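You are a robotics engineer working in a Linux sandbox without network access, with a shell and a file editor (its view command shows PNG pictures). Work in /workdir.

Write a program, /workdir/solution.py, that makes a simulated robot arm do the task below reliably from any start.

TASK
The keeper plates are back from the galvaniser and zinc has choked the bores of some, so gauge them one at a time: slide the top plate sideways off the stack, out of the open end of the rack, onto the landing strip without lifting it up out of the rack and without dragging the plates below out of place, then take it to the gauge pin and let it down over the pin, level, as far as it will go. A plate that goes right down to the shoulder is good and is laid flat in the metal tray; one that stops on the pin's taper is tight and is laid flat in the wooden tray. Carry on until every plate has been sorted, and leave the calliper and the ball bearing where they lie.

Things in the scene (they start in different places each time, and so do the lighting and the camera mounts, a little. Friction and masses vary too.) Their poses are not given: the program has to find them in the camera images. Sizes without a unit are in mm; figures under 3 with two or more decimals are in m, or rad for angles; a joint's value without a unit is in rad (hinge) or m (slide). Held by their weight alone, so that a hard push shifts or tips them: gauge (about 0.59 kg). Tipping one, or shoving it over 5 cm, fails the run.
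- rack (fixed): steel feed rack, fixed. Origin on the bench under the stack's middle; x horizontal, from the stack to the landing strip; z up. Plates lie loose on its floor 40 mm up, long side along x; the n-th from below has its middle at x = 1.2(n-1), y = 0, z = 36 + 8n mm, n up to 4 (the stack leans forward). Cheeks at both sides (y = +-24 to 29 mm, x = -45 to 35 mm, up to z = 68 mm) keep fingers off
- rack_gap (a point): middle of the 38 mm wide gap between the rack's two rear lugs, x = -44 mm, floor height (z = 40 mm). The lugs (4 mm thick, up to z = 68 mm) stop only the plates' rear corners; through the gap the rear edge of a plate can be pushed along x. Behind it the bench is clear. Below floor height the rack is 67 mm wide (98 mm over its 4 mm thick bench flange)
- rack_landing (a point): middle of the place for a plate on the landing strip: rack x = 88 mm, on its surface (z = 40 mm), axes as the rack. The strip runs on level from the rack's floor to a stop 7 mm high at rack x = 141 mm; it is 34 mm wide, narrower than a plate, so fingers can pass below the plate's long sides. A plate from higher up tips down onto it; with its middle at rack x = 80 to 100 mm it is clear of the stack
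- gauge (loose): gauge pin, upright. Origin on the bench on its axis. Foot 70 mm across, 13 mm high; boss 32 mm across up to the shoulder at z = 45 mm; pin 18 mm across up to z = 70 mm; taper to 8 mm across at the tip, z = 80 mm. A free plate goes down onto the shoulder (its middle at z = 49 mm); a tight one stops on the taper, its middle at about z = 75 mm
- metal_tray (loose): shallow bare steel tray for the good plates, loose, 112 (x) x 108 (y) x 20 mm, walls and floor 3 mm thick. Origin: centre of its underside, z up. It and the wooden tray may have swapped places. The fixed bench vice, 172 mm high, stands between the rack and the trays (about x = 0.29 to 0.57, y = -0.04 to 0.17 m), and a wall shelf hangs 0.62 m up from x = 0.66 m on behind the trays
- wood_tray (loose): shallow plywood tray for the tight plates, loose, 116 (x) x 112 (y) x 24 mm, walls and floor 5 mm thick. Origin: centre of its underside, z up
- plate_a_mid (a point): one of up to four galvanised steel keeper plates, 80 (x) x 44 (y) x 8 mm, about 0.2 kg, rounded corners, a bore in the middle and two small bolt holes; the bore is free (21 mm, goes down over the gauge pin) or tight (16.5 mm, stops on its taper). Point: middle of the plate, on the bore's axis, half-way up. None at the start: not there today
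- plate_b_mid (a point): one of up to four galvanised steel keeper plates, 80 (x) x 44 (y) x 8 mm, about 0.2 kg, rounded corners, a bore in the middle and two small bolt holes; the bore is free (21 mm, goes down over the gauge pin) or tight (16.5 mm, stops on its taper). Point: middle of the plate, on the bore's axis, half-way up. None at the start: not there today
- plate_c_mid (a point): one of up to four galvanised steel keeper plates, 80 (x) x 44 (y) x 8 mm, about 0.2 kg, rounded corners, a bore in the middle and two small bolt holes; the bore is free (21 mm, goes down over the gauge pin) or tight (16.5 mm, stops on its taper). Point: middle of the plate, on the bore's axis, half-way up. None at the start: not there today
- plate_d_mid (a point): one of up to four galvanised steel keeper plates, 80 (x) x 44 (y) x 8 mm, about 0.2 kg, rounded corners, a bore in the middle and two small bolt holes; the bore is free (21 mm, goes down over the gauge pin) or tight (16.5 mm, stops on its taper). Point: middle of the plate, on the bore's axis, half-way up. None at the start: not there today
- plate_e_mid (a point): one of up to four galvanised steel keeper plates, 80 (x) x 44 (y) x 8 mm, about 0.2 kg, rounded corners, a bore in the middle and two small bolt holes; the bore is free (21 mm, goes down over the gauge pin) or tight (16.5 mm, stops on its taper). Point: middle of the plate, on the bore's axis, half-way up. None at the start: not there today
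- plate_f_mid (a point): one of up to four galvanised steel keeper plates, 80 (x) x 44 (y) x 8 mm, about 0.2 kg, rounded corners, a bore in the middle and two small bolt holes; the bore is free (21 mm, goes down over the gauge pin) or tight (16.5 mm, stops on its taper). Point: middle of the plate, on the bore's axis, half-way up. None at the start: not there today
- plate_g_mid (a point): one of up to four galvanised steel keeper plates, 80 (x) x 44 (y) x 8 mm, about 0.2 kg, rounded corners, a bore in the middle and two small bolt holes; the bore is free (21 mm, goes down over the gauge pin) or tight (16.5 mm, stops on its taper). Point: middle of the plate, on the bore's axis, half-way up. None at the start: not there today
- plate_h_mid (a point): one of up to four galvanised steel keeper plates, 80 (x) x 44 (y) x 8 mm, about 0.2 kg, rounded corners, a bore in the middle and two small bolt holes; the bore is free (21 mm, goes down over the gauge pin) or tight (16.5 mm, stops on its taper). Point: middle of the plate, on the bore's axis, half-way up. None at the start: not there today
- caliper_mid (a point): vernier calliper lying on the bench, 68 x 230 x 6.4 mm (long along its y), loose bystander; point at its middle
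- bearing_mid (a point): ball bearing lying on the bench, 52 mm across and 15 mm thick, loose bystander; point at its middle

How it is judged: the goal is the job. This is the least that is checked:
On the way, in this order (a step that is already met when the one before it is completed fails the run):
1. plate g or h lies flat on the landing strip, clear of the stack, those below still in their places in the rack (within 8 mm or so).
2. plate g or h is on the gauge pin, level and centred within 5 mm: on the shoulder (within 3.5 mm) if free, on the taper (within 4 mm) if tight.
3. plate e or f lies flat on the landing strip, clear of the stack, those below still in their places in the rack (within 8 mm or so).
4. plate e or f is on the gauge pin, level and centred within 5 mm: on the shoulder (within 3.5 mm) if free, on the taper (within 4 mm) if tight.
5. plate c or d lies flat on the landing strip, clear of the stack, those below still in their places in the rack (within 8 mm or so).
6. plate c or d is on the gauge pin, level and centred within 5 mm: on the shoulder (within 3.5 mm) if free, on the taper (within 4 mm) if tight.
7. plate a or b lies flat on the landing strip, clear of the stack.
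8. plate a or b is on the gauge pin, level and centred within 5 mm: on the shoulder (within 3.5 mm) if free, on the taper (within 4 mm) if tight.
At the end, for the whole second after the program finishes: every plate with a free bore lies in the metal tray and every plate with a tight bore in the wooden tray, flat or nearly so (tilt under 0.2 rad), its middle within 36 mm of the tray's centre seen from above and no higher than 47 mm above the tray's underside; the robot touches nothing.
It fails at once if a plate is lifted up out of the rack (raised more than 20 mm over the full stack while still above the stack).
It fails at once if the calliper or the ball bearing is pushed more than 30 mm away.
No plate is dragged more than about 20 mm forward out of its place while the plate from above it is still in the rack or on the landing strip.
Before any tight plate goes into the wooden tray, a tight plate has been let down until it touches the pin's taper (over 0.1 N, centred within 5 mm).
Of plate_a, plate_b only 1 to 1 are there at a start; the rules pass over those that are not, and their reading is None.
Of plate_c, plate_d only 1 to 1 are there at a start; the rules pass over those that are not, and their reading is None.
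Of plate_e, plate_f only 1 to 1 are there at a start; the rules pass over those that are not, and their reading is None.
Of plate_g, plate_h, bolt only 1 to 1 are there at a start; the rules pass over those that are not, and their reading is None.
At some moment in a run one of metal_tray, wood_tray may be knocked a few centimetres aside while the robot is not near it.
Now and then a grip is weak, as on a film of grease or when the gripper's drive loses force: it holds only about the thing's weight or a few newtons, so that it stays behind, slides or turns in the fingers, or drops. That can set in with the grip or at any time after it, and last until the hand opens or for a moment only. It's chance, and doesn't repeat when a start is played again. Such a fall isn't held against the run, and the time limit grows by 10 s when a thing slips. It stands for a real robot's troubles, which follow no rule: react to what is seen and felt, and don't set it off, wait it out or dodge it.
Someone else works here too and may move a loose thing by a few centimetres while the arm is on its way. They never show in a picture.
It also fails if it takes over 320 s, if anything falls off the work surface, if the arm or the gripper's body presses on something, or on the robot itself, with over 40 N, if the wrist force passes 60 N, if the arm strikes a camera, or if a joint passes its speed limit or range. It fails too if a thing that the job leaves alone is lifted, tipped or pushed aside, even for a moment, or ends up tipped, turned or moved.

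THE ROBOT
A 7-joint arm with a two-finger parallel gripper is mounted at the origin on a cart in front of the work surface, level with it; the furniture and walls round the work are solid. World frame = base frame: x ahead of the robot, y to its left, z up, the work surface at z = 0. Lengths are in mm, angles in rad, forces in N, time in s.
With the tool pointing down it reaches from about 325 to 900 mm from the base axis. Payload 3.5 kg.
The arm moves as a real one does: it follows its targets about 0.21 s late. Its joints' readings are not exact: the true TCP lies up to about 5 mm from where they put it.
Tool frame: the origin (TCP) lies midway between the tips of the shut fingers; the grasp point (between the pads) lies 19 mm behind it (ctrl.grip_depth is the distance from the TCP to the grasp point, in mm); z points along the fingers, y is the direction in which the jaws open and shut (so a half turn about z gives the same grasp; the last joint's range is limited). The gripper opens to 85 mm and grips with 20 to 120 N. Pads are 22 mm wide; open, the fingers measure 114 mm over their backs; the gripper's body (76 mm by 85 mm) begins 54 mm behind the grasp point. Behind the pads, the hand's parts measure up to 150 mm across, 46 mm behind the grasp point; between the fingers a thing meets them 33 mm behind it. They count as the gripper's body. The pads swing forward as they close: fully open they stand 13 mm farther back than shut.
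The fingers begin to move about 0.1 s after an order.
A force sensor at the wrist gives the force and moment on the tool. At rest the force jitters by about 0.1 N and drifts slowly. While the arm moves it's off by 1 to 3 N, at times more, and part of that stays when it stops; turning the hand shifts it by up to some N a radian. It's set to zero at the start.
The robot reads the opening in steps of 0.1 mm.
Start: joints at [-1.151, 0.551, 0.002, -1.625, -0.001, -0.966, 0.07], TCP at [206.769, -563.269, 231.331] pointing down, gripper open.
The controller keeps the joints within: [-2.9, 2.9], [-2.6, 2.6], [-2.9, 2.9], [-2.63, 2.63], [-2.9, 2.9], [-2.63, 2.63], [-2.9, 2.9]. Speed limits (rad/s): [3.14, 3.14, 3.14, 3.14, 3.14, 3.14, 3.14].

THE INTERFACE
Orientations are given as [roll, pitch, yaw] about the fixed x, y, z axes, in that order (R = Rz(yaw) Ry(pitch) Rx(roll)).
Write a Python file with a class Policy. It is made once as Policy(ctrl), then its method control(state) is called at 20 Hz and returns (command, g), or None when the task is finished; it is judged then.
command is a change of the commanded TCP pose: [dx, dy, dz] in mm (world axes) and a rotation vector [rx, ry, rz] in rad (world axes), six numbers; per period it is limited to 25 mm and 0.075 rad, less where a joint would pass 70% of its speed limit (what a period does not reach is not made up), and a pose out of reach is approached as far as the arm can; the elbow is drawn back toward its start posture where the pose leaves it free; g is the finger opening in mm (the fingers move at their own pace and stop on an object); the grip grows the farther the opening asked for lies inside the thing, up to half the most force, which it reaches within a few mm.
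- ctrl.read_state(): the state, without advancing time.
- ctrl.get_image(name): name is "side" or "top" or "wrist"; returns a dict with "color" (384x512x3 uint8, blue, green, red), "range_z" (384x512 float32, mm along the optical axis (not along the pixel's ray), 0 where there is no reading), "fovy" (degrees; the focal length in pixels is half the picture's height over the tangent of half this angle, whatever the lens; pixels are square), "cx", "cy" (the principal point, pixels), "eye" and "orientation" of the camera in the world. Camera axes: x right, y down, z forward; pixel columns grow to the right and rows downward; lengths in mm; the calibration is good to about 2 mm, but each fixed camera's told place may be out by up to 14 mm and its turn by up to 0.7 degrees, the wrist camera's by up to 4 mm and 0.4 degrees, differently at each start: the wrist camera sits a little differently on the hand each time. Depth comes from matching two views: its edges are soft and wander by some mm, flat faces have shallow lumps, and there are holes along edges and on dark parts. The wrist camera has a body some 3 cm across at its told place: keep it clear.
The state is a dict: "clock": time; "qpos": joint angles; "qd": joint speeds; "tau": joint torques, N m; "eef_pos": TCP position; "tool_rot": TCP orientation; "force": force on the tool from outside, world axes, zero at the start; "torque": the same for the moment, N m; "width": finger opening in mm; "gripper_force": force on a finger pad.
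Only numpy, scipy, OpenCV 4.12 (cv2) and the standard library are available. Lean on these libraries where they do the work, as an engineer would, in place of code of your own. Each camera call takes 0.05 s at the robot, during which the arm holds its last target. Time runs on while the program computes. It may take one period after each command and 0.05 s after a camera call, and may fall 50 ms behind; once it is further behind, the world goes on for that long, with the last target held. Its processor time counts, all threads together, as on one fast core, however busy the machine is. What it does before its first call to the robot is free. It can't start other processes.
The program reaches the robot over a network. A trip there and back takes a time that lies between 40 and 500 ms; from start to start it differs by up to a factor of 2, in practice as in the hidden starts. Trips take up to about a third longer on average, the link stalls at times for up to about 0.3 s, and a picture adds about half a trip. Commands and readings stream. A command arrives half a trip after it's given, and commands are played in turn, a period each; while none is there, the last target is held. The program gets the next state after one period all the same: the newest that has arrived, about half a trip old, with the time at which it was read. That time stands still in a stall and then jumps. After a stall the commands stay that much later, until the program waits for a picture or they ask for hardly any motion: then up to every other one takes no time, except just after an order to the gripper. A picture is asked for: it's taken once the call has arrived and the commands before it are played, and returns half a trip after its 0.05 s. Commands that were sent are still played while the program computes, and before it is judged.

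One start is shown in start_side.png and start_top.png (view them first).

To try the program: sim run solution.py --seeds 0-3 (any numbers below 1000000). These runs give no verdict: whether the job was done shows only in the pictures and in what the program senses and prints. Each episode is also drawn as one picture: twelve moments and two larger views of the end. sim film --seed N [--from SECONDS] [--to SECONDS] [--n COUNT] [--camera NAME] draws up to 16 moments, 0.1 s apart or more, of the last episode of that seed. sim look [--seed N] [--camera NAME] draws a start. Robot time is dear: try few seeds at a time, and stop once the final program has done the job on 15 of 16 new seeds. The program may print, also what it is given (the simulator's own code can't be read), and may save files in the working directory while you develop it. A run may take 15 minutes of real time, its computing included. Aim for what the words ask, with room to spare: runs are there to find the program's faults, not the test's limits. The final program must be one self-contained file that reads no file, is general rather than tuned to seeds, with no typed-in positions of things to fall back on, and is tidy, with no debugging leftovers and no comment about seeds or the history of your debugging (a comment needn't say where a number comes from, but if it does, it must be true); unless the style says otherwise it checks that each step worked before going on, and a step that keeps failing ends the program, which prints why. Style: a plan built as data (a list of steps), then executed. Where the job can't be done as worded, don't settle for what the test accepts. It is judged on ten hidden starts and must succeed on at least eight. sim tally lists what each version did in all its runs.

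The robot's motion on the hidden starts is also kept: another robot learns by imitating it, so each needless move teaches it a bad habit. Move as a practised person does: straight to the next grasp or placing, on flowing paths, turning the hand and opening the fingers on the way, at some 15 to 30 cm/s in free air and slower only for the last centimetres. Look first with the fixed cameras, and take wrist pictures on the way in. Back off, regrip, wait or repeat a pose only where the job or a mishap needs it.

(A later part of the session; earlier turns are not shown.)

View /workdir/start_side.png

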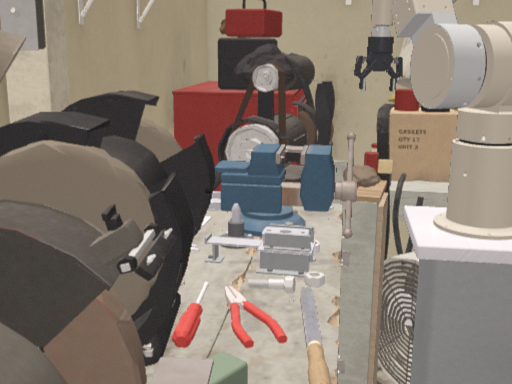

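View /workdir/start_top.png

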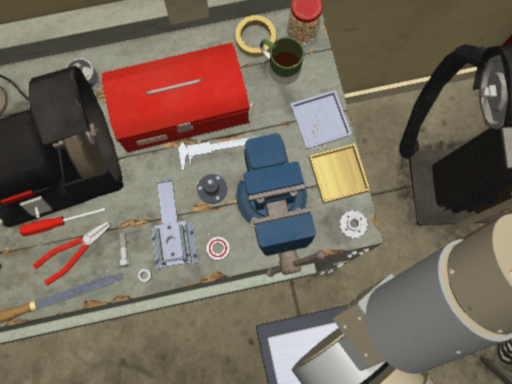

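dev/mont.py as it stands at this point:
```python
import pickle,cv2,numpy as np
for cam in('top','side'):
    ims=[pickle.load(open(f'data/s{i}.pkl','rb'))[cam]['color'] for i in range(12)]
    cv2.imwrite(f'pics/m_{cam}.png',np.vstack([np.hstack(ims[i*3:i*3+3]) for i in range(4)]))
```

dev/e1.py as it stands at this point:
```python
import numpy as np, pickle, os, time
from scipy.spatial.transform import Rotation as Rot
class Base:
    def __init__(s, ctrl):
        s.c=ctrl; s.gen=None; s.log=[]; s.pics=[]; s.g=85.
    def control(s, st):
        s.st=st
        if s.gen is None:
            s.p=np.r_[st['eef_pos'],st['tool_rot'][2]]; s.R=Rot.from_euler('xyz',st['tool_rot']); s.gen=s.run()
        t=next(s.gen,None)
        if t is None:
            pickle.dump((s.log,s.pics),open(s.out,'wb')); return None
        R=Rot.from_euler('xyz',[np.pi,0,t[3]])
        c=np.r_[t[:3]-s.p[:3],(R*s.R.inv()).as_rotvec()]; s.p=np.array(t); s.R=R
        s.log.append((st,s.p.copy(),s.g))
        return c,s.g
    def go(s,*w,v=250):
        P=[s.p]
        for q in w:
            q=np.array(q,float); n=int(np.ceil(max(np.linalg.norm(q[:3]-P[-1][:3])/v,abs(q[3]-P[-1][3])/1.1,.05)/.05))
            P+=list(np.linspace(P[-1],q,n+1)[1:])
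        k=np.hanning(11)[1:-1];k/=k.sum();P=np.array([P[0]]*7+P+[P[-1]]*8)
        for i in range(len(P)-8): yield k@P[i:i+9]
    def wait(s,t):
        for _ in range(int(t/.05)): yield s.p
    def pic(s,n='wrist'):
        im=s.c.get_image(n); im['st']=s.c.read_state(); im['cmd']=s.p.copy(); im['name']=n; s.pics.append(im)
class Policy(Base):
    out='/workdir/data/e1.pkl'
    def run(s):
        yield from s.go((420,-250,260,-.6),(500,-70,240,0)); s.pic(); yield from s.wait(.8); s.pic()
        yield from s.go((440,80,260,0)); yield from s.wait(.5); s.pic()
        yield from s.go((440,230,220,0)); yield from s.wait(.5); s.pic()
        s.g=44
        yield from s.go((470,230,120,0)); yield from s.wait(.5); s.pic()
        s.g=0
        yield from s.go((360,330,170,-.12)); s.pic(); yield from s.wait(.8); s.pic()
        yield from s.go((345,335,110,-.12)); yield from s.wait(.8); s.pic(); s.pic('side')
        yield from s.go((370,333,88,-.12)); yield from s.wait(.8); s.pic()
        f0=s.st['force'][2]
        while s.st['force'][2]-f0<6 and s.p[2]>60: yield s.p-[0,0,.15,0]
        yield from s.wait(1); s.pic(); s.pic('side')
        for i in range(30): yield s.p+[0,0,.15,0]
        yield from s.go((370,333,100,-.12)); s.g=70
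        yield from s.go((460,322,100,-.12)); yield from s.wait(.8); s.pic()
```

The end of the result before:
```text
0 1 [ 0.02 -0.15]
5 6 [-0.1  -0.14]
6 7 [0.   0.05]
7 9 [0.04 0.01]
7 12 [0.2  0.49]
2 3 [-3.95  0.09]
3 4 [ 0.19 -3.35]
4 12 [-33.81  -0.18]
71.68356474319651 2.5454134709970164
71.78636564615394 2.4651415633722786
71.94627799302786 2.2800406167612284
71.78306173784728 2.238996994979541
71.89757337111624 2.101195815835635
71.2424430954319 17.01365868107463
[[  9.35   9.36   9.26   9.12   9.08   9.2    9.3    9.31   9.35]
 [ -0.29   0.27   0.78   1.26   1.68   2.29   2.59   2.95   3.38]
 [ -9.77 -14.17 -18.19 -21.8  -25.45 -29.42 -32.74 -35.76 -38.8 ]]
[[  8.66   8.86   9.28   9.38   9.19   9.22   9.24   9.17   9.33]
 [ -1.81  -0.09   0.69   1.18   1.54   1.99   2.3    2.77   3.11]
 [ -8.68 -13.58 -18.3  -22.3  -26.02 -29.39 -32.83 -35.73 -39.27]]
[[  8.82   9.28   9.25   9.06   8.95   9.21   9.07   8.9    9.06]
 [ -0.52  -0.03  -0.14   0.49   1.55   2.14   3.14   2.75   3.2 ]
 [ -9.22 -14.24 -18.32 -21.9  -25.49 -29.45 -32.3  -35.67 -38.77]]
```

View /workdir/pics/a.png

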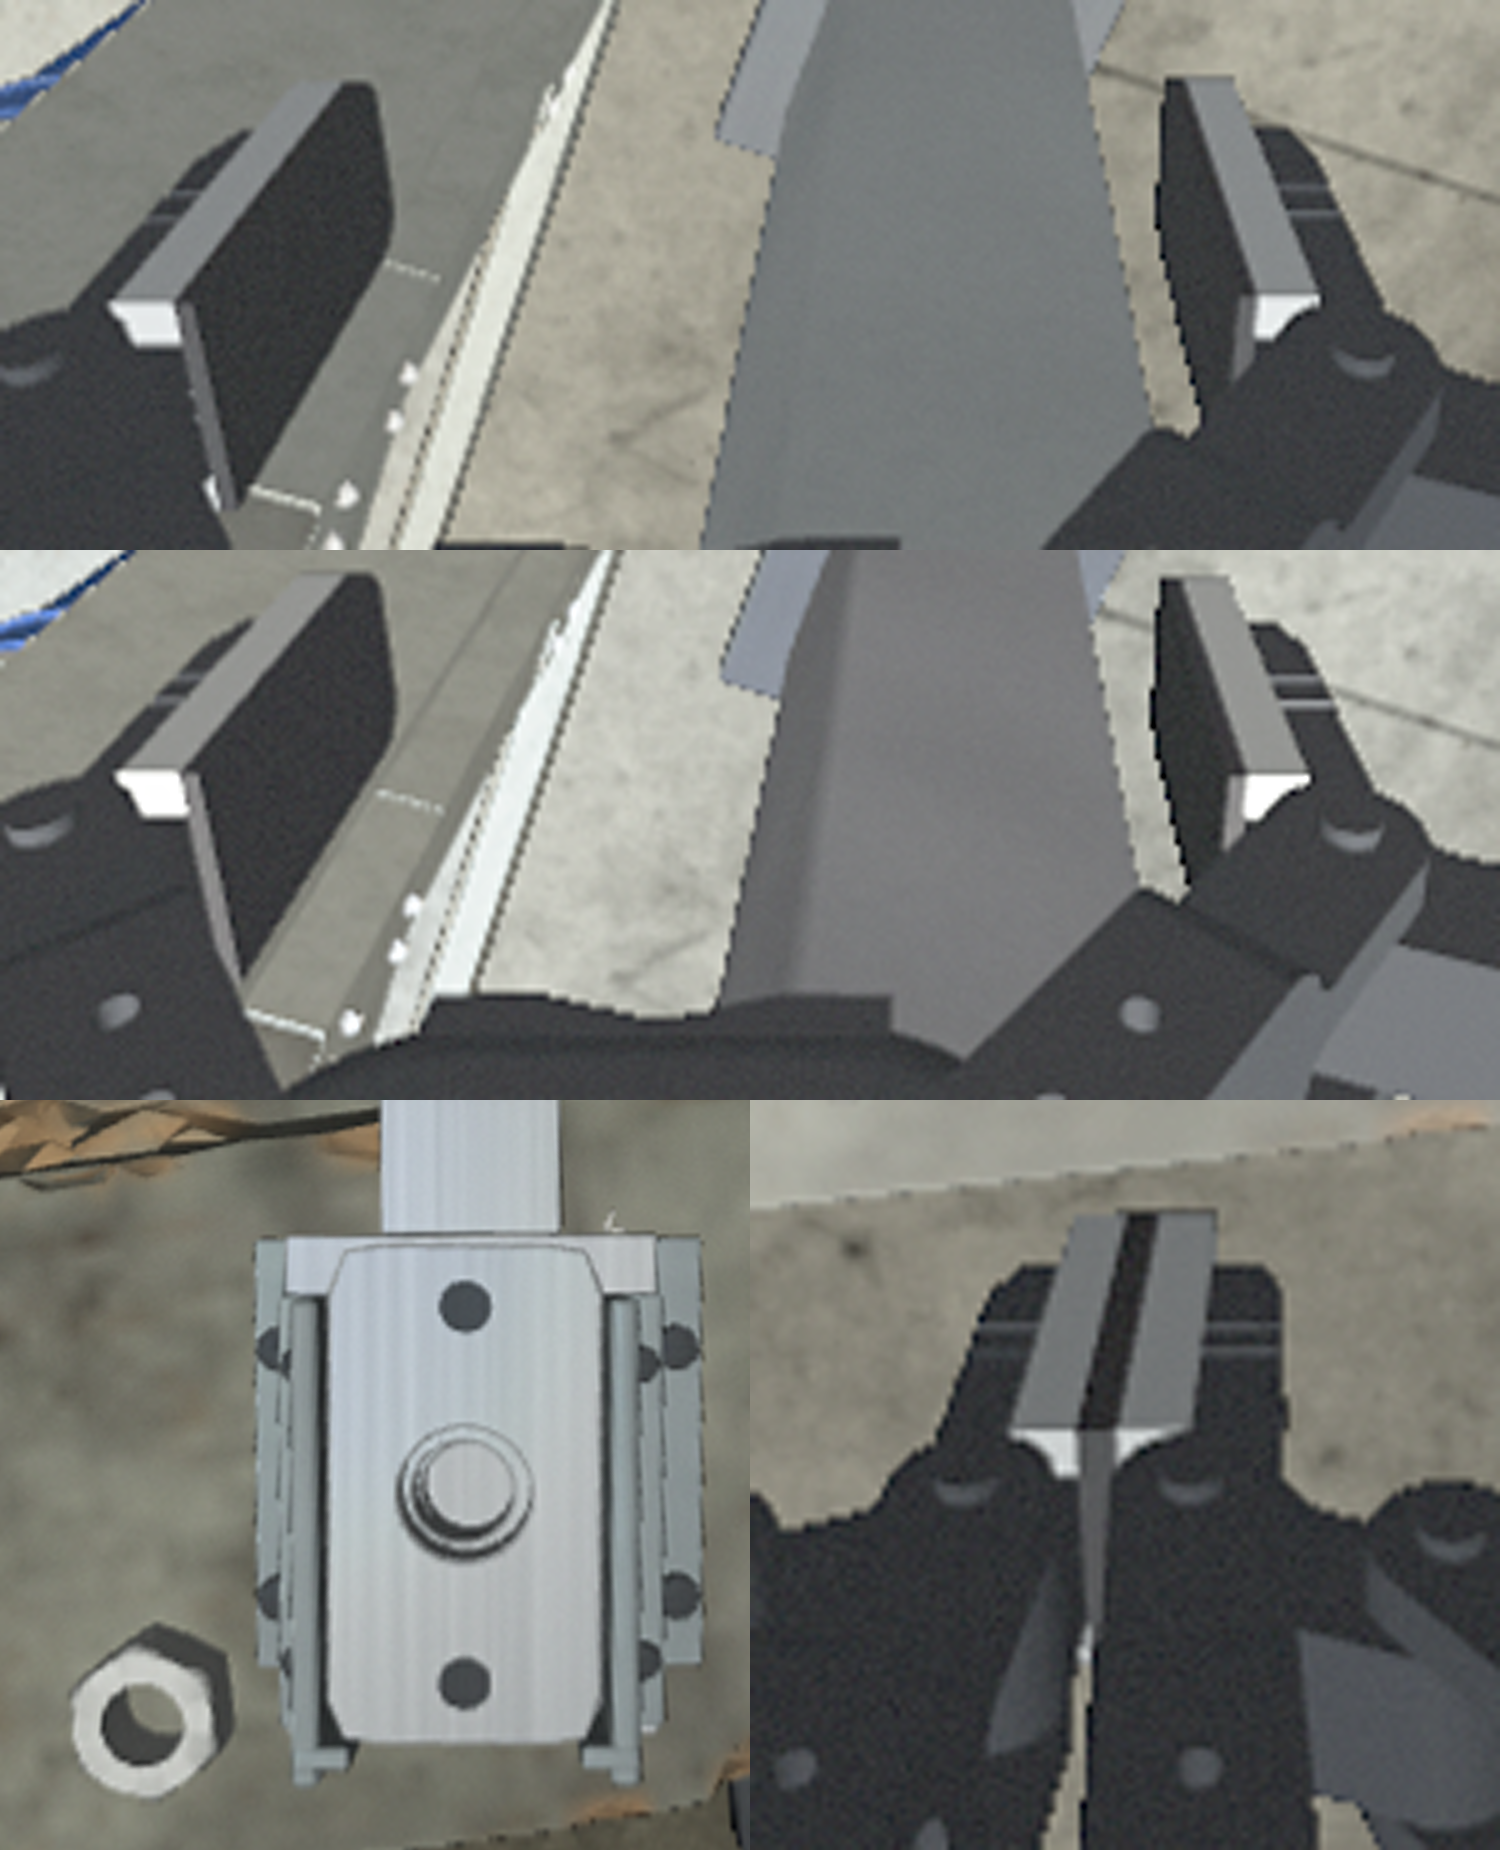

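```bash
cd /workdir; cat > dev/p1.py <<'E'
"""Gauge a stack of keeper plates and sort them into two trays.

Each plate is pushed off the stack with the shut fingertips, picked up from the landing strip, let
down over the gauge pin and laid in the tray that its stopping height calls for. The job is a list
of steps; a step that fails names the steps that put it right, and one that keeps failing ends the
program. Lengths are in mm, angles in rad, forces in N.
"""
from collections import Counter, namedtuple
from dataclasses import dataclass
from itertools import combinations

import cv2
import numpy as np
from scipy import ndimage, optimize
from scipy.spatial.transform import Rotation

cv2.setNumThreads(1)

# The parts.
PLATE_LENGTH, PLATE_WIDTH, PLATE_THICK = 80.0, 44.0, 8.0
BOLT_PITCH, BOLT_HOLE = 60.0, 8.4
FREE_BORE, TIGHT_BORE = 21.0, 16.5
RACK_FLOOR, RACK_LEAN, RACK_LANDING, RACK_CHEEK = 40.0, 1.2, 88.0, 68.0
FOOT_RADIUS, FOOT_HEIGHT, PIN_TIP = 35.0, 13.0, 80.0
STOP_HEIGHT = {"good": 49.0, "tight": 75.5}        # of the plate's middle on the gauge
Tray = namedtuple("Tray", "name half_x half_y height wall")
TRAYS = {"good": Tray("metal", 56.0, 54.0, 20.0, 3.0), "tight": Tray("wooden", 58.0, 56.0, 24.0, 5.0)}

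# The robot.
PERIOD = 0.05
START_TCP = (206.769, -563.269, 231.331)           # the controller's first target
WORK_AREA = (270.0, 810.0, -330.0, 630.0)          # x and y limits of what is searched from above
PAD_HALF_WIDTH, PAD_LENGTH, PAD_RUBBER = 11.0, 37.5, 1.0
DOWN = np.diag([1.0, -1.0, -1.0])


# ---------------------------------------------------------------- geometry

@dataclass
class Frame:
    """A rigid pose: origin p and rotation matrix R."""
    p: np.ndarray
    R: np.ndarray

    @classmethod
    def upright(cls, p, yaw=0.0):
        return cls(np.array(p, float), Rotation.from_euler("z", yaw).as_matrix())

    @property
    def yaw(self):
        return np.arctan2(self.R[1, 0], self.R[0, 0])

    @property
    def tilt(self):
        return np.arccos(min(1.0, abs(self.R[2, 2])))

    def world(self, points):
        return np.asarray(points) @ self.R.T + self.p

    def local(self, points):
        return (np.asarray(points) - self.p) @ self.R

    def inverse(self):
        return Frame(-self.p @ self.R, self.R.T)

    def __matmul__(self, other):
        return Frame(self.world(other.p), self.R @ other.R)


def wrap(angle, period=2 * np.pi):
    return (angle + period / 2) % period - period / 2


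def ring(radius, angles, z=0.0):
    return np.stack([radius * np.cos(angles), radius * np.sin(angles), np.full(len(angles), z)], -1)


def fit_plane(points, bands):
    """Fit z = a x + b y + c, keeping ever narrower bands. Returns (a, b, c) and the inlier share."""
    design = np.c_[points[:, :2], np.ones(len(points))]
    coef = np.array([0.0, 0.0, np.median(points[:, 2])])
    for band in bands:
        keep = np.abs(design @ coef - points[:, 2]) < band
        if keep.sum() < 10:
            return coef, 0.0
        coef = np.linalg.lstsq(design[keep], points[keep, 2], rcond=None)[0]
    return coef, keep.mean()


def pad_setback(opening):
    """How far the pads' tips stand behind the TCP, as they swing back on opening."""
    return 13.0 * max(0.0, (opening - 12.0) / 73.0) ** 2.25


# ---------------------------------------------------------------- pictures

class View:
    """A colour and depth picture, with its points in the world."""

    def __init__(self, image, shift=(0.0, 0.0, 0.0)):
        """shift corrects the camera's told place, in camera axes."""
        self.color, self.depth = image["color"], image["range_z"]
        self.gray = cv2.cvtColor(self.color, cv2.COLOR_BGR2GRAY).astype(np.float32)
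        rows, cols = self.depth.shape
        self.focal = rows / 2 / np.tan(np.radians(image["fovy"]) / 2)
        self.centre = np.array([image["cx"], image["cy"]])
        R = Rotation.from_euler("xyz", image["orientation"]).as_matrix()
        self.camera = Frame(image["eye"] + R @ shift, R)
        u = ((np.arange(cols) - self.centre[0]) / self.focal).astype(np.float32)
        v = ((np.arange(rows) - self.centre[1]) / self.focal).astype(np.float32)
        self.xyz = cv2.transform(cv2.merge([self.depth * u, self.depth * v[:, None], self.depth]),
                                 np.c_[R, self.camera.p])
        self.valid = self.depth > 0

    def project(self, points):
        q = self.camera.local(points)
        return q[..., :2] / q[..., 2:] * self.focal + self.centre

    def ray(self, pixel):
        return self.camera.R @ np.r_[(pixel - self.centre) / self.focal, 1.0]

    def brightness(self, points):
        """Grey level where the points appear; nan outside the picture."""
        uv = self.project(points)
        return ndimage.map_coordinates(self.gray, [uv[..., 1], uv[..., 0]], order=1, cval=np.nan)

    def points_near(self, centre, reach):
        x, y = self.xyz[..., 0], self.xyz[..., 1]
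        return self.xyz[self.valid & (np.abs(x - np.float32(centre[0])) < reach)
                        & (np.abs(y - np.float32(centre[1])) < reach)]

    def points_in(self, outline):
        """The points seen inside a convex outline given in the world."""
        mask = np.zeros(self.depth.shape, np.uint8)
        cv2.fillConvexPoly(mask, np.round(self.project(outline)).astype(np.int32), 1)
        return self.xyz[(mask > 0) & self.valid]

    def solid_points(self):
        """The points, less those that float between the two sides of a depth edge."""
        kernel = np.ones((3, 3), np.uint8)
        nearest = cv2.erode(np.where(self.valid, self.depth, np.float32(1e5)), kernel)
        return self.xyz[self.valid & (cv2.dilate(self.depth, kernel) - nearest < 0.025 * self.depth)]


def fit_edges(view, bright, dark, axes, start, step, rounds=3):
    """Shift a model along the axes until its point pairs straddle edges, bright side to dark side.

    Searches ever finer grids. Returns the shift and each pair's contrast there."""
    best = np.array(start, float)
    offsets = np.stack(np.meshgrid(*[np.arange(-3, 4)] * len(axes)), -1).reshape(-1, len(axes))
    for _ in range(rounds):
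        trials = best + step * offsets
        shifts = (trials @ axes)[:, None]
        a, b = view.brightness(bright + shifts), view.brightness(dark + shifts)
        contrast = np.nan_to_num((a - b) / (a + b + 10))
        winner = contrast.sum(1).argmax()
        best, step = trials[winner], step / 3
    return best, contrast[winner]


class HeightMap:
    """Heights on a square grid, in which shapes made of level patches can be looked for."""

    def __init__(self, points, area, cell):
        self.corner, self.cell = np.array([area[0], area[2]]), cell
        shape = (int((area[1] - area[0]) / cell), int((area[3] - area[2]) / cell))
        index = np.round((points[:, :2] - self.corner) / cell).astype(int)
        inside = ((index >= 0) & (index < shape)).all(1)
        flat = np.ravel_multi_index(index[inside].T, shape)
        count = np.bincount(flat, minlength=np.prod(shape)).reshape(shape)
        total = np.bincount(flat, points[inside, 2].clip(-3), np.prod(shape)).reshape(shape)
        self.seen = count > 0
        self.height = (total / np.maximum(count, 1)).astype(np.float32)

    def match(self, shape, reach, yaws=(0.0,)):
        """Score, from -1 to 1, of the shape centred on each cell, for each yaw.

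        shape(x, y) lists (mask, lowest, highest, weight): where which heights are expected."""
        n = int(reach / self.cell)
        gx, gy = np.mgrid[-n:n + 1, -n:n + 1] * self.cell
        scores, votes = [], None
        for yaw in yaws:
            c, s = np.cos(yaw), np.sin(yaw)
            patches = shape(c * gx + s * gy, c * gy - s * gx)
            if votes is None:
                votes = [np.where((self.height > low) & (self.height < high), np.float32(1), np.float32(-1))
                         * self.seen for _, low, high, _ in patches]
            scores.append(sum(cv2.filter2D(vote, -1, (mask * weight / mask.sum()).astype(np.float32),
                                           borderType=cv2.BORDER_CONSTANT)
                              for vote, (mask, _, _, weight) in zip(votes, patches)))
        return np.array(scores)

    def best(self, scores, yaws=(0.0,)):
        """The frame on the bench with the highest score, and that score."""
        k, i, j = np.unravel_index(scores.argmax(), scores.shape)
        return Frame.upright([*(self.corner + self.cell * np.array([i, j])), 0.0], yaws[k]), scores[k, i, j]


def rack_shape(x, y):
    """Centred half-way between the stack and the landing place."""
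    x, y = x + RACK_LANDING / 2, np.abs(y)
    return [((np.abs(x) < 36) & (y < 24), 36, 85, 0.3),
            ((x > 55) & (x < 135) & (y < 13), 28, 50, 0.35),
            ((x > 60) & (x < 135) & (y > 25) & (y < 40) | (x > -70) & (x < -52) & (y < 30), -9, 20, 0.35)]


def gauge_shape(x, y):
    r = np.hypot(x, y)
    return [(r < 14, 28, 90, 0.35), ((r > 22) & (r < 34), 6, 26, 0.4), ((r > 37) & (r < 46), -9, 7, 0.25)]


def tray_shape(rim_above, floor_below):
    """Either tray: a rim with lower ground on both sides of it."""
    def shape(x, y):
        out = np.maximum(np.abs(x) - 55, np.abs(y) - 53)
        return [(np.abs(out) < 2.5, rim_above, 32, 0.5),
                ((out > -15) & (out < -8), -1, floor_below, 0.3),
                ((out > 8) & (out < 14), -9, rim_above, 0.2)]
    return shape


def is_wooden(view, tray):
    """Whether the floor along a tray's walls is yellow."""
    spots = tray.world([(x, y, 4.0) for x in (-42, 0, 42) for y in (-40, 0, 40) if x or y])
    u, v = np.round(view.project(spots)).astype(int).T
    blue, _, red = view.color[v.clip(0, view.gray.shape[0] - 1), u.clip(0, view.gray.shape[1] - 1)].T
    return np.median(blue / (red + 1.0)) < 0.72


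def survey_bench(view):
    """From the top camera: rough frames of the things by name, and the points that stand tall."""
    points = view.solid_points()
    x0, x1, y0, y1 = WORK_AREA
    points = points[(points[:, 0] > x0) & (points[:, 0] < x1) & (points[:, 1] > y0) & (points[:, 1] < y1)]
    (a, b, c), _ = fit_plane(points[np.abs(points[:, 2]) < 35][::7], (15, 8, 5, 4))
    points[:, 2] -= a * points[:, 0] + b * points[:, 1] + c
    ground = HeightMap(points, WORK_AREA, 4.0)
    found = {}
    yaws = np.radians(np.arange(-40, 41, 4))
    middle, score = ground.best(ground.match(rack_shape, 120, yaws), yaws)
    print('rack',score)
    if score > 0.5:
        found["rack"] = middle @ Frame.upright([-RACK_LANDING / 2, 0, 0])
    gauge, score = ground.best(ground.match(gauge_shape, 48))
    print('gauge',score)
    if score > 0.3:
        found["gauge"] = gauge
    yaws = np.radians(np.arange(-45, 45, 5))
    scores = ground.match(tray_shape(8, 9), 92, yaws)
    for _ in range(3):
        tray, score = ground.best(scores, yaws)
        print('tray',score,tray.p,tray.yaw,is_wooden(view,tray))
        if score > 0.25:
            found.setdefault("tight" if is_wooden(view, tray) else "good", tray)
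        i, j = np.round((tray.p[:2] - ground.corner) / ground.cell).astype(int)
        scores[:, max(i - 24, 0):i + 25, max(j - 24, 0):j + 25] = -1
    return found, points[points[:, 2] > 90][::2]


def measure_camera_shift(view, tool, opening):
    """The error in the wrist camera's told place (camera axes), from the edges of the open pads."""
    bright, dark = [], []
    base = -pad_setback(opening) - PAD_LENGTH
    for side in (-1, 1):
        inner = opening / 2 + PAD_RUBBER
        for z in base + np.linspace(3, 33, 8):         # the pad's metal beside its rubber
            bright.append((PAD_HALF_WIDTH, side * (inner + 0.5), z))
            dark.append((PAD_HALF_WIDTH, side * (inner - 0.5), z))
        for y in inner + np.linspace(1, 4, 4):         # the pad's lit base beside its side
            bright.append((PAD_HALF_WIDTH - 0.6, side * y, base))
            dark.append((PAD_HALF_WIDTH, side * y, base + 0.9))
    shift, contrast = fit_edges(view, tool.world(bright), tool.world(dark), view.camera.R.T, np.zeros(3), 1.5, 3)
    return -shift, contrast


def find_bolt_holes(view):
    """Pixels and rough places of the dark round spots that have a bolt hole's size."""
    surround = cv2.morphologyEx(view.gray, cv2.MORPH_CLOSE, np.ones((25, 25), np.uint8))
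    dark = ((view.gray < 0.62 * surround) & (surround > 60)).astype(np.uint8)
    count, labels, stats, _ = cv2.connectedComponentsWithStats(dark, connectivity=4)
    holes = []
    for label in range(1, count):
        u, v, w, h, area = stats[label]
        if not (10 <= area <= 450 and area > 0.55 * w * h and 0.4 < w / h < 2.5 and min(u, v) >= 3):
            continue
        window = np.s_[v - 3:v + h + 3, u - 3:u + w + 3]
        depths = view.depth[window][view.valid[window]]
        if len(depths) < 10:
            continue
        depth = np.median(depths)
        if not 0.65 < np.sqrt(4 * area / np.pi) * depth / view.focal / BOLT_HOLE < 1.35:
            continue
        spot = (labels[window] == label).astype(np.uint8)
        grown = cv2.dilate(spot, np.ones((3, 3), np.uint8)) > 0
        patch = view.gray[window]
        moments = cv2.moments((np.median(patch[~grown]) - patch).clip(0) * grown)
        if moments["m00"] > 0:
            pixel = np.array([u - 3 + moments["m10"] / moments["m00"], v - 3 + moments["m01"] / moments["m00"]])
            holes.append((pixel, view.camera.p + depth * view.ray(pixel)))
    return holes


def frame_along(a, b, normal):
    """The frame midway between two points, with x from a to b and z as near the normal as may be."""
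    x = (b - a) / np.linalg.norm(b - a)
    y = np.cross(normal, x)
    y /= np.linalg.norm(y)
    return Frame((a + b) / 2, np.c_[x, y, np.cross(x, y)])


def find_plates(view):
    """Frames (middle, z out of the seen face) of the plates that show both their bolt holes."""
    plates = []
    for (pixel_a, a), (pixel_b, b) in combinations(find_bolt_holes(view), 2):
        if abs(np.linalg.norm(a - b) - BOLT_PITCH) > 6 or abs(a[2] - b[2]) > 0.9 * BOLT_PITCH:
            continue
        face = frame_along(a, b, (0.0, 0.0, 1.0))
        for bands in ((12, 6, 3, 2), (3, 2, 1.5)):
            points = face.local(view.points_in(face.world([(-35, -16, 0), (35, -16, 0), (35, 16, 0), (-35, 16, 0)])))
            points = points[np.hypot(points[:, 0], points[:, 1]) > 15]
            if len(points) < 50:
                share = 0.0
                break
            (p, q, r), share = fit_plane(points, bands)
            normal, origin = face.R @ (-p, -q, 1.0), face.world((0.0, 0.0, r))
            a, b = [view.camera.p + ray * ((origin - view.camera.p) @ normal) / (ray @ normal)
                    for ray in (view.ray(pixel_a), view.ray(pixel_b))]
            face = frame_along(a, b, normal)
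        print('  pair',face.p,share,np.linalg.norm(a-b),face.tilt)
        if share > 0.65 and abs(np.linalg.norm(a - b) - BOLT_PITCH) < 2:
            plates.append(face @ Frame.upright([0, 0, -PLATE_THICK / 2]))
    return plates


def measure_rack(view, rough, top_plate):
    """The rack's frame and the number of plates in it, from the strip, the cheeks and the top plate."""
    rack = Frame.upright([*top_plate.p[:2], 0.0], rough.yaw + wrap(top_plate.yaw - rough.yaw, np.pi))
    x, y, z = rack.local(view.points_near(rack.p, 150)).T
    strip = (x > 60) & (x < 130) & (np.abs(y) < 35) & (np.abs(z - RACK_FLOOR) < 10)
    if strip.sum() < 300:
        return None
    floor = np.median(z[strip])
    cheeks = (np.abs(x) < 30) & (np.abs(y) < 40) & (np.abs(z - floor + RACK_FLOOR - RACK_CHEEK) < 9)
    if cheeks.sum() < 100:
        return None
    rear, front = [rack.world((np.median(x[part]), np.mean(np.percentile(y[part], (2, 98))), floor - RACK_FLOOR))
                   for part in (cheeks, strip)]
    axis = frame_along(rear, front, (0.0, 0.0, 1.0))
    count = round((top_plate.p[2] - floor) / PLATE_THICK + 0.5)
    return axis @ Frame.upright([axis.local(top_plate.p)[0] - RACK_LEAN * (count - 1), 0, 0]), count


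def find_gauge(view, near, below):
    """The gauge's frame, roughly from the points lower than `below`, then from its foot's outline."""
    points = view.points_near(near, 110)
    points = points[points[:, 2] < below]
    ground = HeightMap(points, (near[0] - 110, near[0] + 110, near[1] - 110, near[1] + 110), 2.0)
    gauge, score = ground.best(ground.match(gauge_shape, 48))
    print('  gauge rough',gauge.p,score)
    x, y, z = gauge.local(points).T
    on_foot = (np.abs(np.hypot(x, y) - 26) < 5) & (np.abs(z - FOOT_HEIGHT) < 7)
    if score < 0.12 or on_foot.sum() < 40:
        return None
    gauge.p[2] = np.median(z[on_foot]) - FOOT_HEIGHT
    # The outline is the foot's lower edge on the camera's side and its upper edge on the far side.
    angles = np.arange(0, 2 * np.pi, 0.06)
    facing = ring(1.0, angles) @ gauge.local(view.camera.p) > FOOT_RADIUS
    outside, inside = [gauge.world(ring(FOOT_RADIUS + d, angles) + np.outer(~facing, (0, 0, FOOT_HEIGHT)))
                       for d in (0.8, -0.8)]
    tall = view.valid & (view.xyz[..., 2] > gauge.p[2] + 30) | (view.gray < 25)
    hidden = cv2.dilate(tall.astype(np.uint8), np.ones((9, 9), np.uint8))
    uv = view.project(outside)
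    clear = ndimage.map_coordinates(hidden, [uv[:, 1], uv[:, 0]], order=0, cval=1) == 0
    if clear.sum() < 25:
        return None
    shift, contrast = fit_edges(view, outside[clear], inside[clear], np.eye(3)[:2], np.zeros(2), 1.3)
    print('  gauge fine',gauge.p+np.r_[shift,0],shift,clear.sum(),np.percentile(contrast,[25,50]))
    return Frame.upright(gauge.p + np.r_[shift, 0.0]) if np.median(contrast) > 0.05 else None


def find_tray(view, near, verdict):
    """The frame of the tray for plates with this verdict, looked for around where it last was."""
    points = view.points_near(near.p, 130)
    area = (near.p[0] - 130, near.p[0] + 130, near.p[1] - 130, near.p[1] + 130)
    ground = HeightMap(points[points[:, 2] < 60], area, 2.0)
    yaws = near.yaw + np.radians(np.arange(-28, 29, 4))
    tray, score = ground.best(ground.match(tray_shape(11, 11), 92, yaws), yaws)
    print('  tray',tray.p,tray.yaw,score)
    if score < 0.35 or is_wooden(view, tray) != (TRAYS[verdict].name == "wooden"):
        return None
    x, y, z = tray.local(points).T
    floor = (np.abs(x) < 45) & (np.abs(y) < 43) & (np.abs(z - TRAYS[verdict].wall) < 4)
    if floor.sum() < 100:
        return None
    tray.p[2] = np.median(z[floor]) - TRAYS[verdict].wall
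    return tray
E
python3 - <<'E'
import sys,time,pickle;sys.path.insert(0,'dev')
from p1 import *
np.set_printoptions(precision=2,suppress=True,linewidth=200)
for i in range(12):
    d=pickle.load(open(f'data/s{i}.pkl','rb'));t=time.time()
    f,tall=survey_bench(View(d['top']));print(i,{k:(v.p[:2],round(v.yaw,2)) for k,v in f.items()},len(tall),time.time()-t)
    st=d['st'];t=time.time();v=View(d['wrist']);tool=Frame(st['eef_pos'],Rotation.from_euler('xyz',st['tool_rot']).as_matrix())
    s,c=measure_camera_shift(v,tool,85);print('   shift',tool.R.T@v.camera.R@s,np.percentile(c,[10,50]),c[8:12].mean(),c[20:].mean(),time.time()-t)
    if i==0:f0=f
log,pics=pickle.load(open('data/e1.pkl','rb'))
for i in (0,1,2,3,4,5,6,7,9,12):
    t=time.time();v=View(pics[i]);print(i);pl=find_plates(v);print(time.time()-t,[(p.p,p.yaw) for p in pl])
    if pl and i>4: r=measure_rack(v,f0['rack'],pl[0]);print(r and (r[0].p,r[0].yaw,r[1]))
    t=time.time()
    if i in(2,3,4,12): find_gauge(v,f0['gauge'].p,90)
    if i<3:
        for k in TRAYS: r=find_tray(v,f0[k],k);print(r and r.p)
    print(time.time()-t)
E
```

```text
rack 0.99461544
gauge 0.84428495
tray 0.71170497 [474. -74.   0.] -0.08726646259971647 True
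tray 0.47205162 [622. -94.   0.] -0.08726646259971647 False
tray 0.32971466 [454. 598.   0.] 0.4363323129985824 False
0 {'rack': (array([394.43, 324.12]), np.float64(-0.14)), 'gauge': (array([530., 218.]), np.float64(0.0)), 'tight': (array([474., -74.]), np.float64(-0.09)), 'good': (array([622., -94.]), np.float64(-0.09))} 11897 0.2560434341430664
   shift [ 0.73 -1.67  3.96] [0.36 0.55] 0.3637972 0.41543382 0.0059893131256103516
rack 1.0
gauge 0.8770833
tray 0.8209952 [598. -58.   0.] 0.0 True
tray 0.4198016 [462. -70.   0.] 0.0 False
tray 0.33756062 [382. 582.   0.] 0.17453292519943292 False
1 {'rack': (array([374.11, 354.93]), np.float64(0.07)), 'gauge': (array([458., 226.]), np.float64(0.0)), 'tight': (array([598., -58.]), np.float64(0.0)), 'good': (array([462., -70.]), np.float64(0.0))} 12108 0.24211645126342773
   shift [0.27 2.17 3.27] [0.29 0.56] 0.3116582 0.31206882 0.006122589111328125
rack 0.99461544
gauge 0.8936749
tray 0.79072547 [474. -74.   0.] 0.0 True
tray 0.5627355 [618. -74.   0.] -0.08726646259971647 False
tray 0.30763865 [410. 526.   0.] 0.17453292519943292 False
2 {'rack': (array([386.43, 332.12]), np.float64(-0.14)), 'gauge': (array([514., 218.]), np.float64(0.0)), 'tight': (array([474., -74.]), np.float64(0.0)), 'good': (array([618., -74.]), np.float64(-0.09))} 11127 0.24556732177734375
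   shift [ 1.39 -0.83  2.6 ] [0.51 0.57] 0.57717973 0.51236176 0.0045735836029052734
rack 0.97101307
gauge 0.84748495
tray 0.6515338 [610. -90.   0.] 0.0 False
tray 0.5250478 [474. -98.   0.] 0.08726646259971647 True
tray 0.30715486 [398. 502.   0.] 0.17453292519943292 False
3 {'rack': (array([370.11, 317.07]), np.float64(-0.07)), 'gauge': (array([446., 198.]), np.float64(0.0)), 'good': (array([610., -90.]), np.float64(0.0)), 'tight': (array([474., -98.]), np.float64(0.09))} 11711 0.2446587085723877
   shift [-1.69 -0.66  4.35] [0.36 0.55] 0.45657617 0.44552258 0.004644870758056641
rack 0.9901537
gauge 0.88031155
tray 0.7400287 [598. -74.   0.] -0.08726646259971647 True
tray 0.5510202 [470. -74.   0.] 0.0 False
tray 0.32563984 [394. 526.   0.] 0.17453292519943292 False
4 {'rack': (array([390.11, 333.07]), np.float64(-0.07)), 'gauge': (array([490., 214.]), np.float64(0.0)), 'tight': (array([598., -74.]), np.float64(-0.09)), 'good': (array([470., -74.]), np.float64(0.0))} 11954 0.23836612701416016
   shift [-1.94 -0.66 -0.5 ] [0.39 0.48] 0.45521724 0.46058246 0.0038444995880126953
rack 0.9581603
gauge 0.853125
tray 0.6989353 [454. -74.   0.] 0.08726646259971647 True
tray 0.64105016 [606. -78.   0.] 0.0 False
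tray 0.34534934 [406. 486.   0.] 0.17453292519943292 False
5 {'rack': (array([394.43, 340.12]), np.float64(-0.14)), 'gauge': (array([442., 210.]), np.float64(0.0)), 'tight': (array([454., -74.]), np.float64(0.09)), 'good': (array([606., -78.]), np.float64(0.0))} 11288 0.23747968673706055
   shift [-4.07 -1.33  0.53] [0.44 0.56] 0.4710986 0.43927655 0.004119873046875
rack 1.0
gauge 0.87892264
tray 0.579682 [474. -98.   0.] 0.08726646259971647 True
tray 0.47278872 [602. -74.   0.] 0.08726646259971647 False
tray 0.36780313 [394. 526.   0.] 0.17453292519943292 False
6 {'rack': (array([378., 318.]), np.float64(0.0)), 'gauge': (array([542., 210.]), np.float64(0.0)), 'tight': (array([474., -98.]), np.float64(0.09)), 'good': (array([602., -74.]), np.float64(0.09))} 11410 0.2393198013305664
   shift [-1.4  -1.66  5.52] [0.4  0.57] 0.42548308 0.38512388 0.00392460823059082
rack 0.975
gauge 0.94331837
tray 0.62168264 [606. -82.   0.] 0.0 True
tray 0.54947823 [478. -82.   0.] 0.0 False
tray 0.30131724 [386. 582.   0.] 0.08726646259971647 False
7 {'rack': (array([382., 326.]), np.float64(0.0)), 'gauge': (array([466., 218.]), np.float64(0.0)), 'tight': (array([606., -82.]), np.float64(0.0)), 'good': (array([478., -82.]), np.float64(0.0))} 11475 0.23528313636779785
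   shift [-0.5   1.    1.94] [0.2  0.41] 0.31683308 0.4864268 0.0040819644927978516
rack 0.97265625
gauge 0.8627816
tray 0.71845317 [458. -90.   0.] 0.0 True
tray 0.55379134 [602. -98.   0.] 0.0 False
tray 0.29829377 [390. 578.   0.] 0.08726646259971647 False
8 {'rack': (array([374.11, 326.93]), np.float64(0.07)), 'gauge': (array([530., 198.]), np.float64(0.0)), 'tight': (array([458., -90.]), np.float64(0.0)), 'good': (array([602., -98.]), np.float64(0.0))} 11360 0.23474860191345215
   shift [-0.63  1.    3.84] [0.37 0.54] 0.45230603 0.4824889 0.004225015640258789
rack 0.98923075
gauge 0.75885886
tray 0.68042594 [610. -70.   0.] 0.08726646259971647 True
tray 0.27951008 [466. -70.   0.] 0.0 False
tray 0.2570892 [394. 582.   0.] 0.0 False
9 {'rack': (array([394.43, 332.12]), np.float64(-0.14)), 'gauge': (array([486., 206.]), np.float64(0.0)), 'tight': (array([610., -70.]), np.float64(0.09)), 'good': (array([466., -70.]), np.float64(0.0))} 10917 0.23319625854492188
   shift [1.15 2.   0.75] [0.29 0.58] 0.3145712 0.33906135 0.00418543815612793
rack 0.9983568
gauge 0.8711055
tray 0.5628239 [470. -78.   0.] 0.0 True
tray 0.33166802 [610. -74.   0.] -0.08726646259971647 False
tray 0.2533043 [406. 566.   0.] 0.17453292519943292 False
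10 {'rack': (array([406.11, 326.93]), np.float64(0.07)), 'gauge': (array([526., 226.]), np.float64(0.0)), 'tight': (array([470., -78.]), np.float64(0.0)), 'good': (array([610., -74.]), np.float64(-0.09))} 11634 0.23209261894226074
   shift [-1.48 -2.    4.25] [0.35 0.47] 0.4718608 0.4251331 0.003798246383666992
rack 0.97265625
gauge 0.93108106
tray 0.62932706 [602. -90.   0.] 0.08726646259971647 True
tray 0.56324404 [466. -78.   0.] 0.0 False
tray 0.26854357 [374. 582.   0.] 0.08726646259971647 False
11 {'rack': (array([354.11, 321.07]), np.float64(-0.07)), 'gauge': (array([438., 218.]), np.float64(0.0)), 'tight': (array([602., -90.]), np.float64(0.09)), 'good': (array([466., -78.]), np.float64(0.0))} 11963 0.23286032676696777
   shift [ 2.04 -1.5   1.24] [0.39 0.53] 0.46505618 0.41538846 0.004113912582397461
0
0.006305694580078125 []
  tray [614. -92.   0.] -0.08726646259971647 0.80921364
[614.   -92.    -1.11]
  tray [466. -74.   0.] -0.08726646259971647 0.8865887
[466.   -74.    -0.43]
0.13732504844665527
1
0.0050733089447021484 []
  tray [614. -92.   0.] -0.15707963267948966 0.76702005
[614.   -92.    -1.15]
  tray [466. -74.   0.] -0.08726646259971647 0.8621046
[466.   -74.    -0.49]
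0.13732552528381348
2
  pair [373.68 278.54   4.49] 0.46065808297567956 54.542000254519856 0.38149840464356083
  pair [388.93 319.41  71.99] 0.9518779342723005 60.15164918422005 0.009625136784228553
  pair [359.61 257.85   0.89] 0.43295638126009695 56.82918601948594 0.11936313825613595
0.009845972061157227 [(array([388.91, 319.37,  67.99]), np.float64(2.9990254465546915))]
  gauge rough [518. 216.   0.] 0.83589137
  gauge fine [518.14 215.28  -0.12] [ 0.14 -0.72] 59 [0.15 0.18]
  tray [614. -94.   0.] -0.08726646259971647 0.48110178
[614.   -94.    -0.79]
  tray [466. -76.   0.] -0.08726646259971647 0.8503665
[466.   -76.    -0.44]
0.1411149501800537
3
  pair [374.05 277.66   3.23] 0.48010269576379977 54.33321158369458 0.29419210395487416
  pair [389.64 319.17  71.76] 0.9705611775528978 60.01659733591934 0.005396435513263252
0.007939577102661133 [(array([389.62, 319.15,  67.76]), np.float64(2.999482373409421))]
  gauge rough [520. 216.   0.] 0.9984375
  gauge fine [519.13 216.29  -0.25] [-0.87  0.29] 105 [0.16 0.18]
0.011253595352172852
4
  pair [372.89 278.16   3.3 ] 0.5295315682281059 54.69627290185936 0.27005442175153355
0.00629734992980957 []
  gauge rough [520. 216.   0.] 0.9718853
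  gauge fine [518.99 216.29  -0.09] [-1.01  0.29] 105 [0.17 0.19]
0.012919902801513672
5
  pair [390.12 319.26  71.92] 0.9755844155844156 60.19379343777792 0.0038743603070837945
  pair [388.04 364.76   8.75] 0.4148264984227129 54.02358495226001 0.9131013377415466
  pair [376.08 277.85   7.38] 0.29218106995884774 54.03983765844424 0.5366966093913152
  pair [383.74 304.68  67.2 ] 0.29850746268656714 60.39125611250226 0.18711781393872376
  pair [376.7  294.22  57.76] 0.11810012836970475 61.652327767573354 0.7145466068392684
0.012723684310913086 [(array([390.13, 319.26,  67.92]), np.float64(3.0006537255011416))]
(array([386.58, 319.87,  -0.18]), np.float64(-0.13485575419648857), 4)
2.384185791015625e-06
6
  pair [390.23 319.29  71.97] 0.9695431472081218 60.11221842017795 0.004513633281414613
  pair [383.66 304.94  68.67] 0.3700054734537493 59.57574899649459 0.13200274175482832
0.009632349014282227 [(array([390.24, 319.31,  67.97]), np.float64(2.998725936344956))]
(array([386.69, 319.93,  -0.14]), np.float64(-0.13523916177294018), 4)
2.86102294921875e-06
7
  pair [389.99 319.22  72.15] 0.9784110535405872 60.15553643267808 0.003894818457717371
0.0070569515228271484 [(array([390.  , 319.23,  68.15]), np.float64(2.999923609917421))]
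(array([386.46, 319.91,   0.03]), np.float64(-0.1350494584989329), 4)
1.430511474609375e-06
9
  pair [387.45 365.67   6.75] 0.5257186081694403 53.875785214249646 0.8965715241817379
0.007349967956542969 []
1.6689300537109375e-06
12
  pair [387.91 364.64   6.17] 0.10226835832372165 48.418124540627275 0.20546853337079266
  pair [389.49 318.91  71.76] 0.9897244278374592 60.069172453808065 0.002147185168299976
0.008180618286132812 [(array([389.49, 318.92,  67.76]), np.float64(2.9991441218639987))]
(array([385.93, 319.43,  -0.42]), np.float64(-0.1344215118683106), 4)
  gauge rough [518. 216.   0.] 0.88537085
  gauge fine [519.3  217.3    0.02] [1.3 1.3] 61 [0.19 0.22]
0.013181924819946289
```

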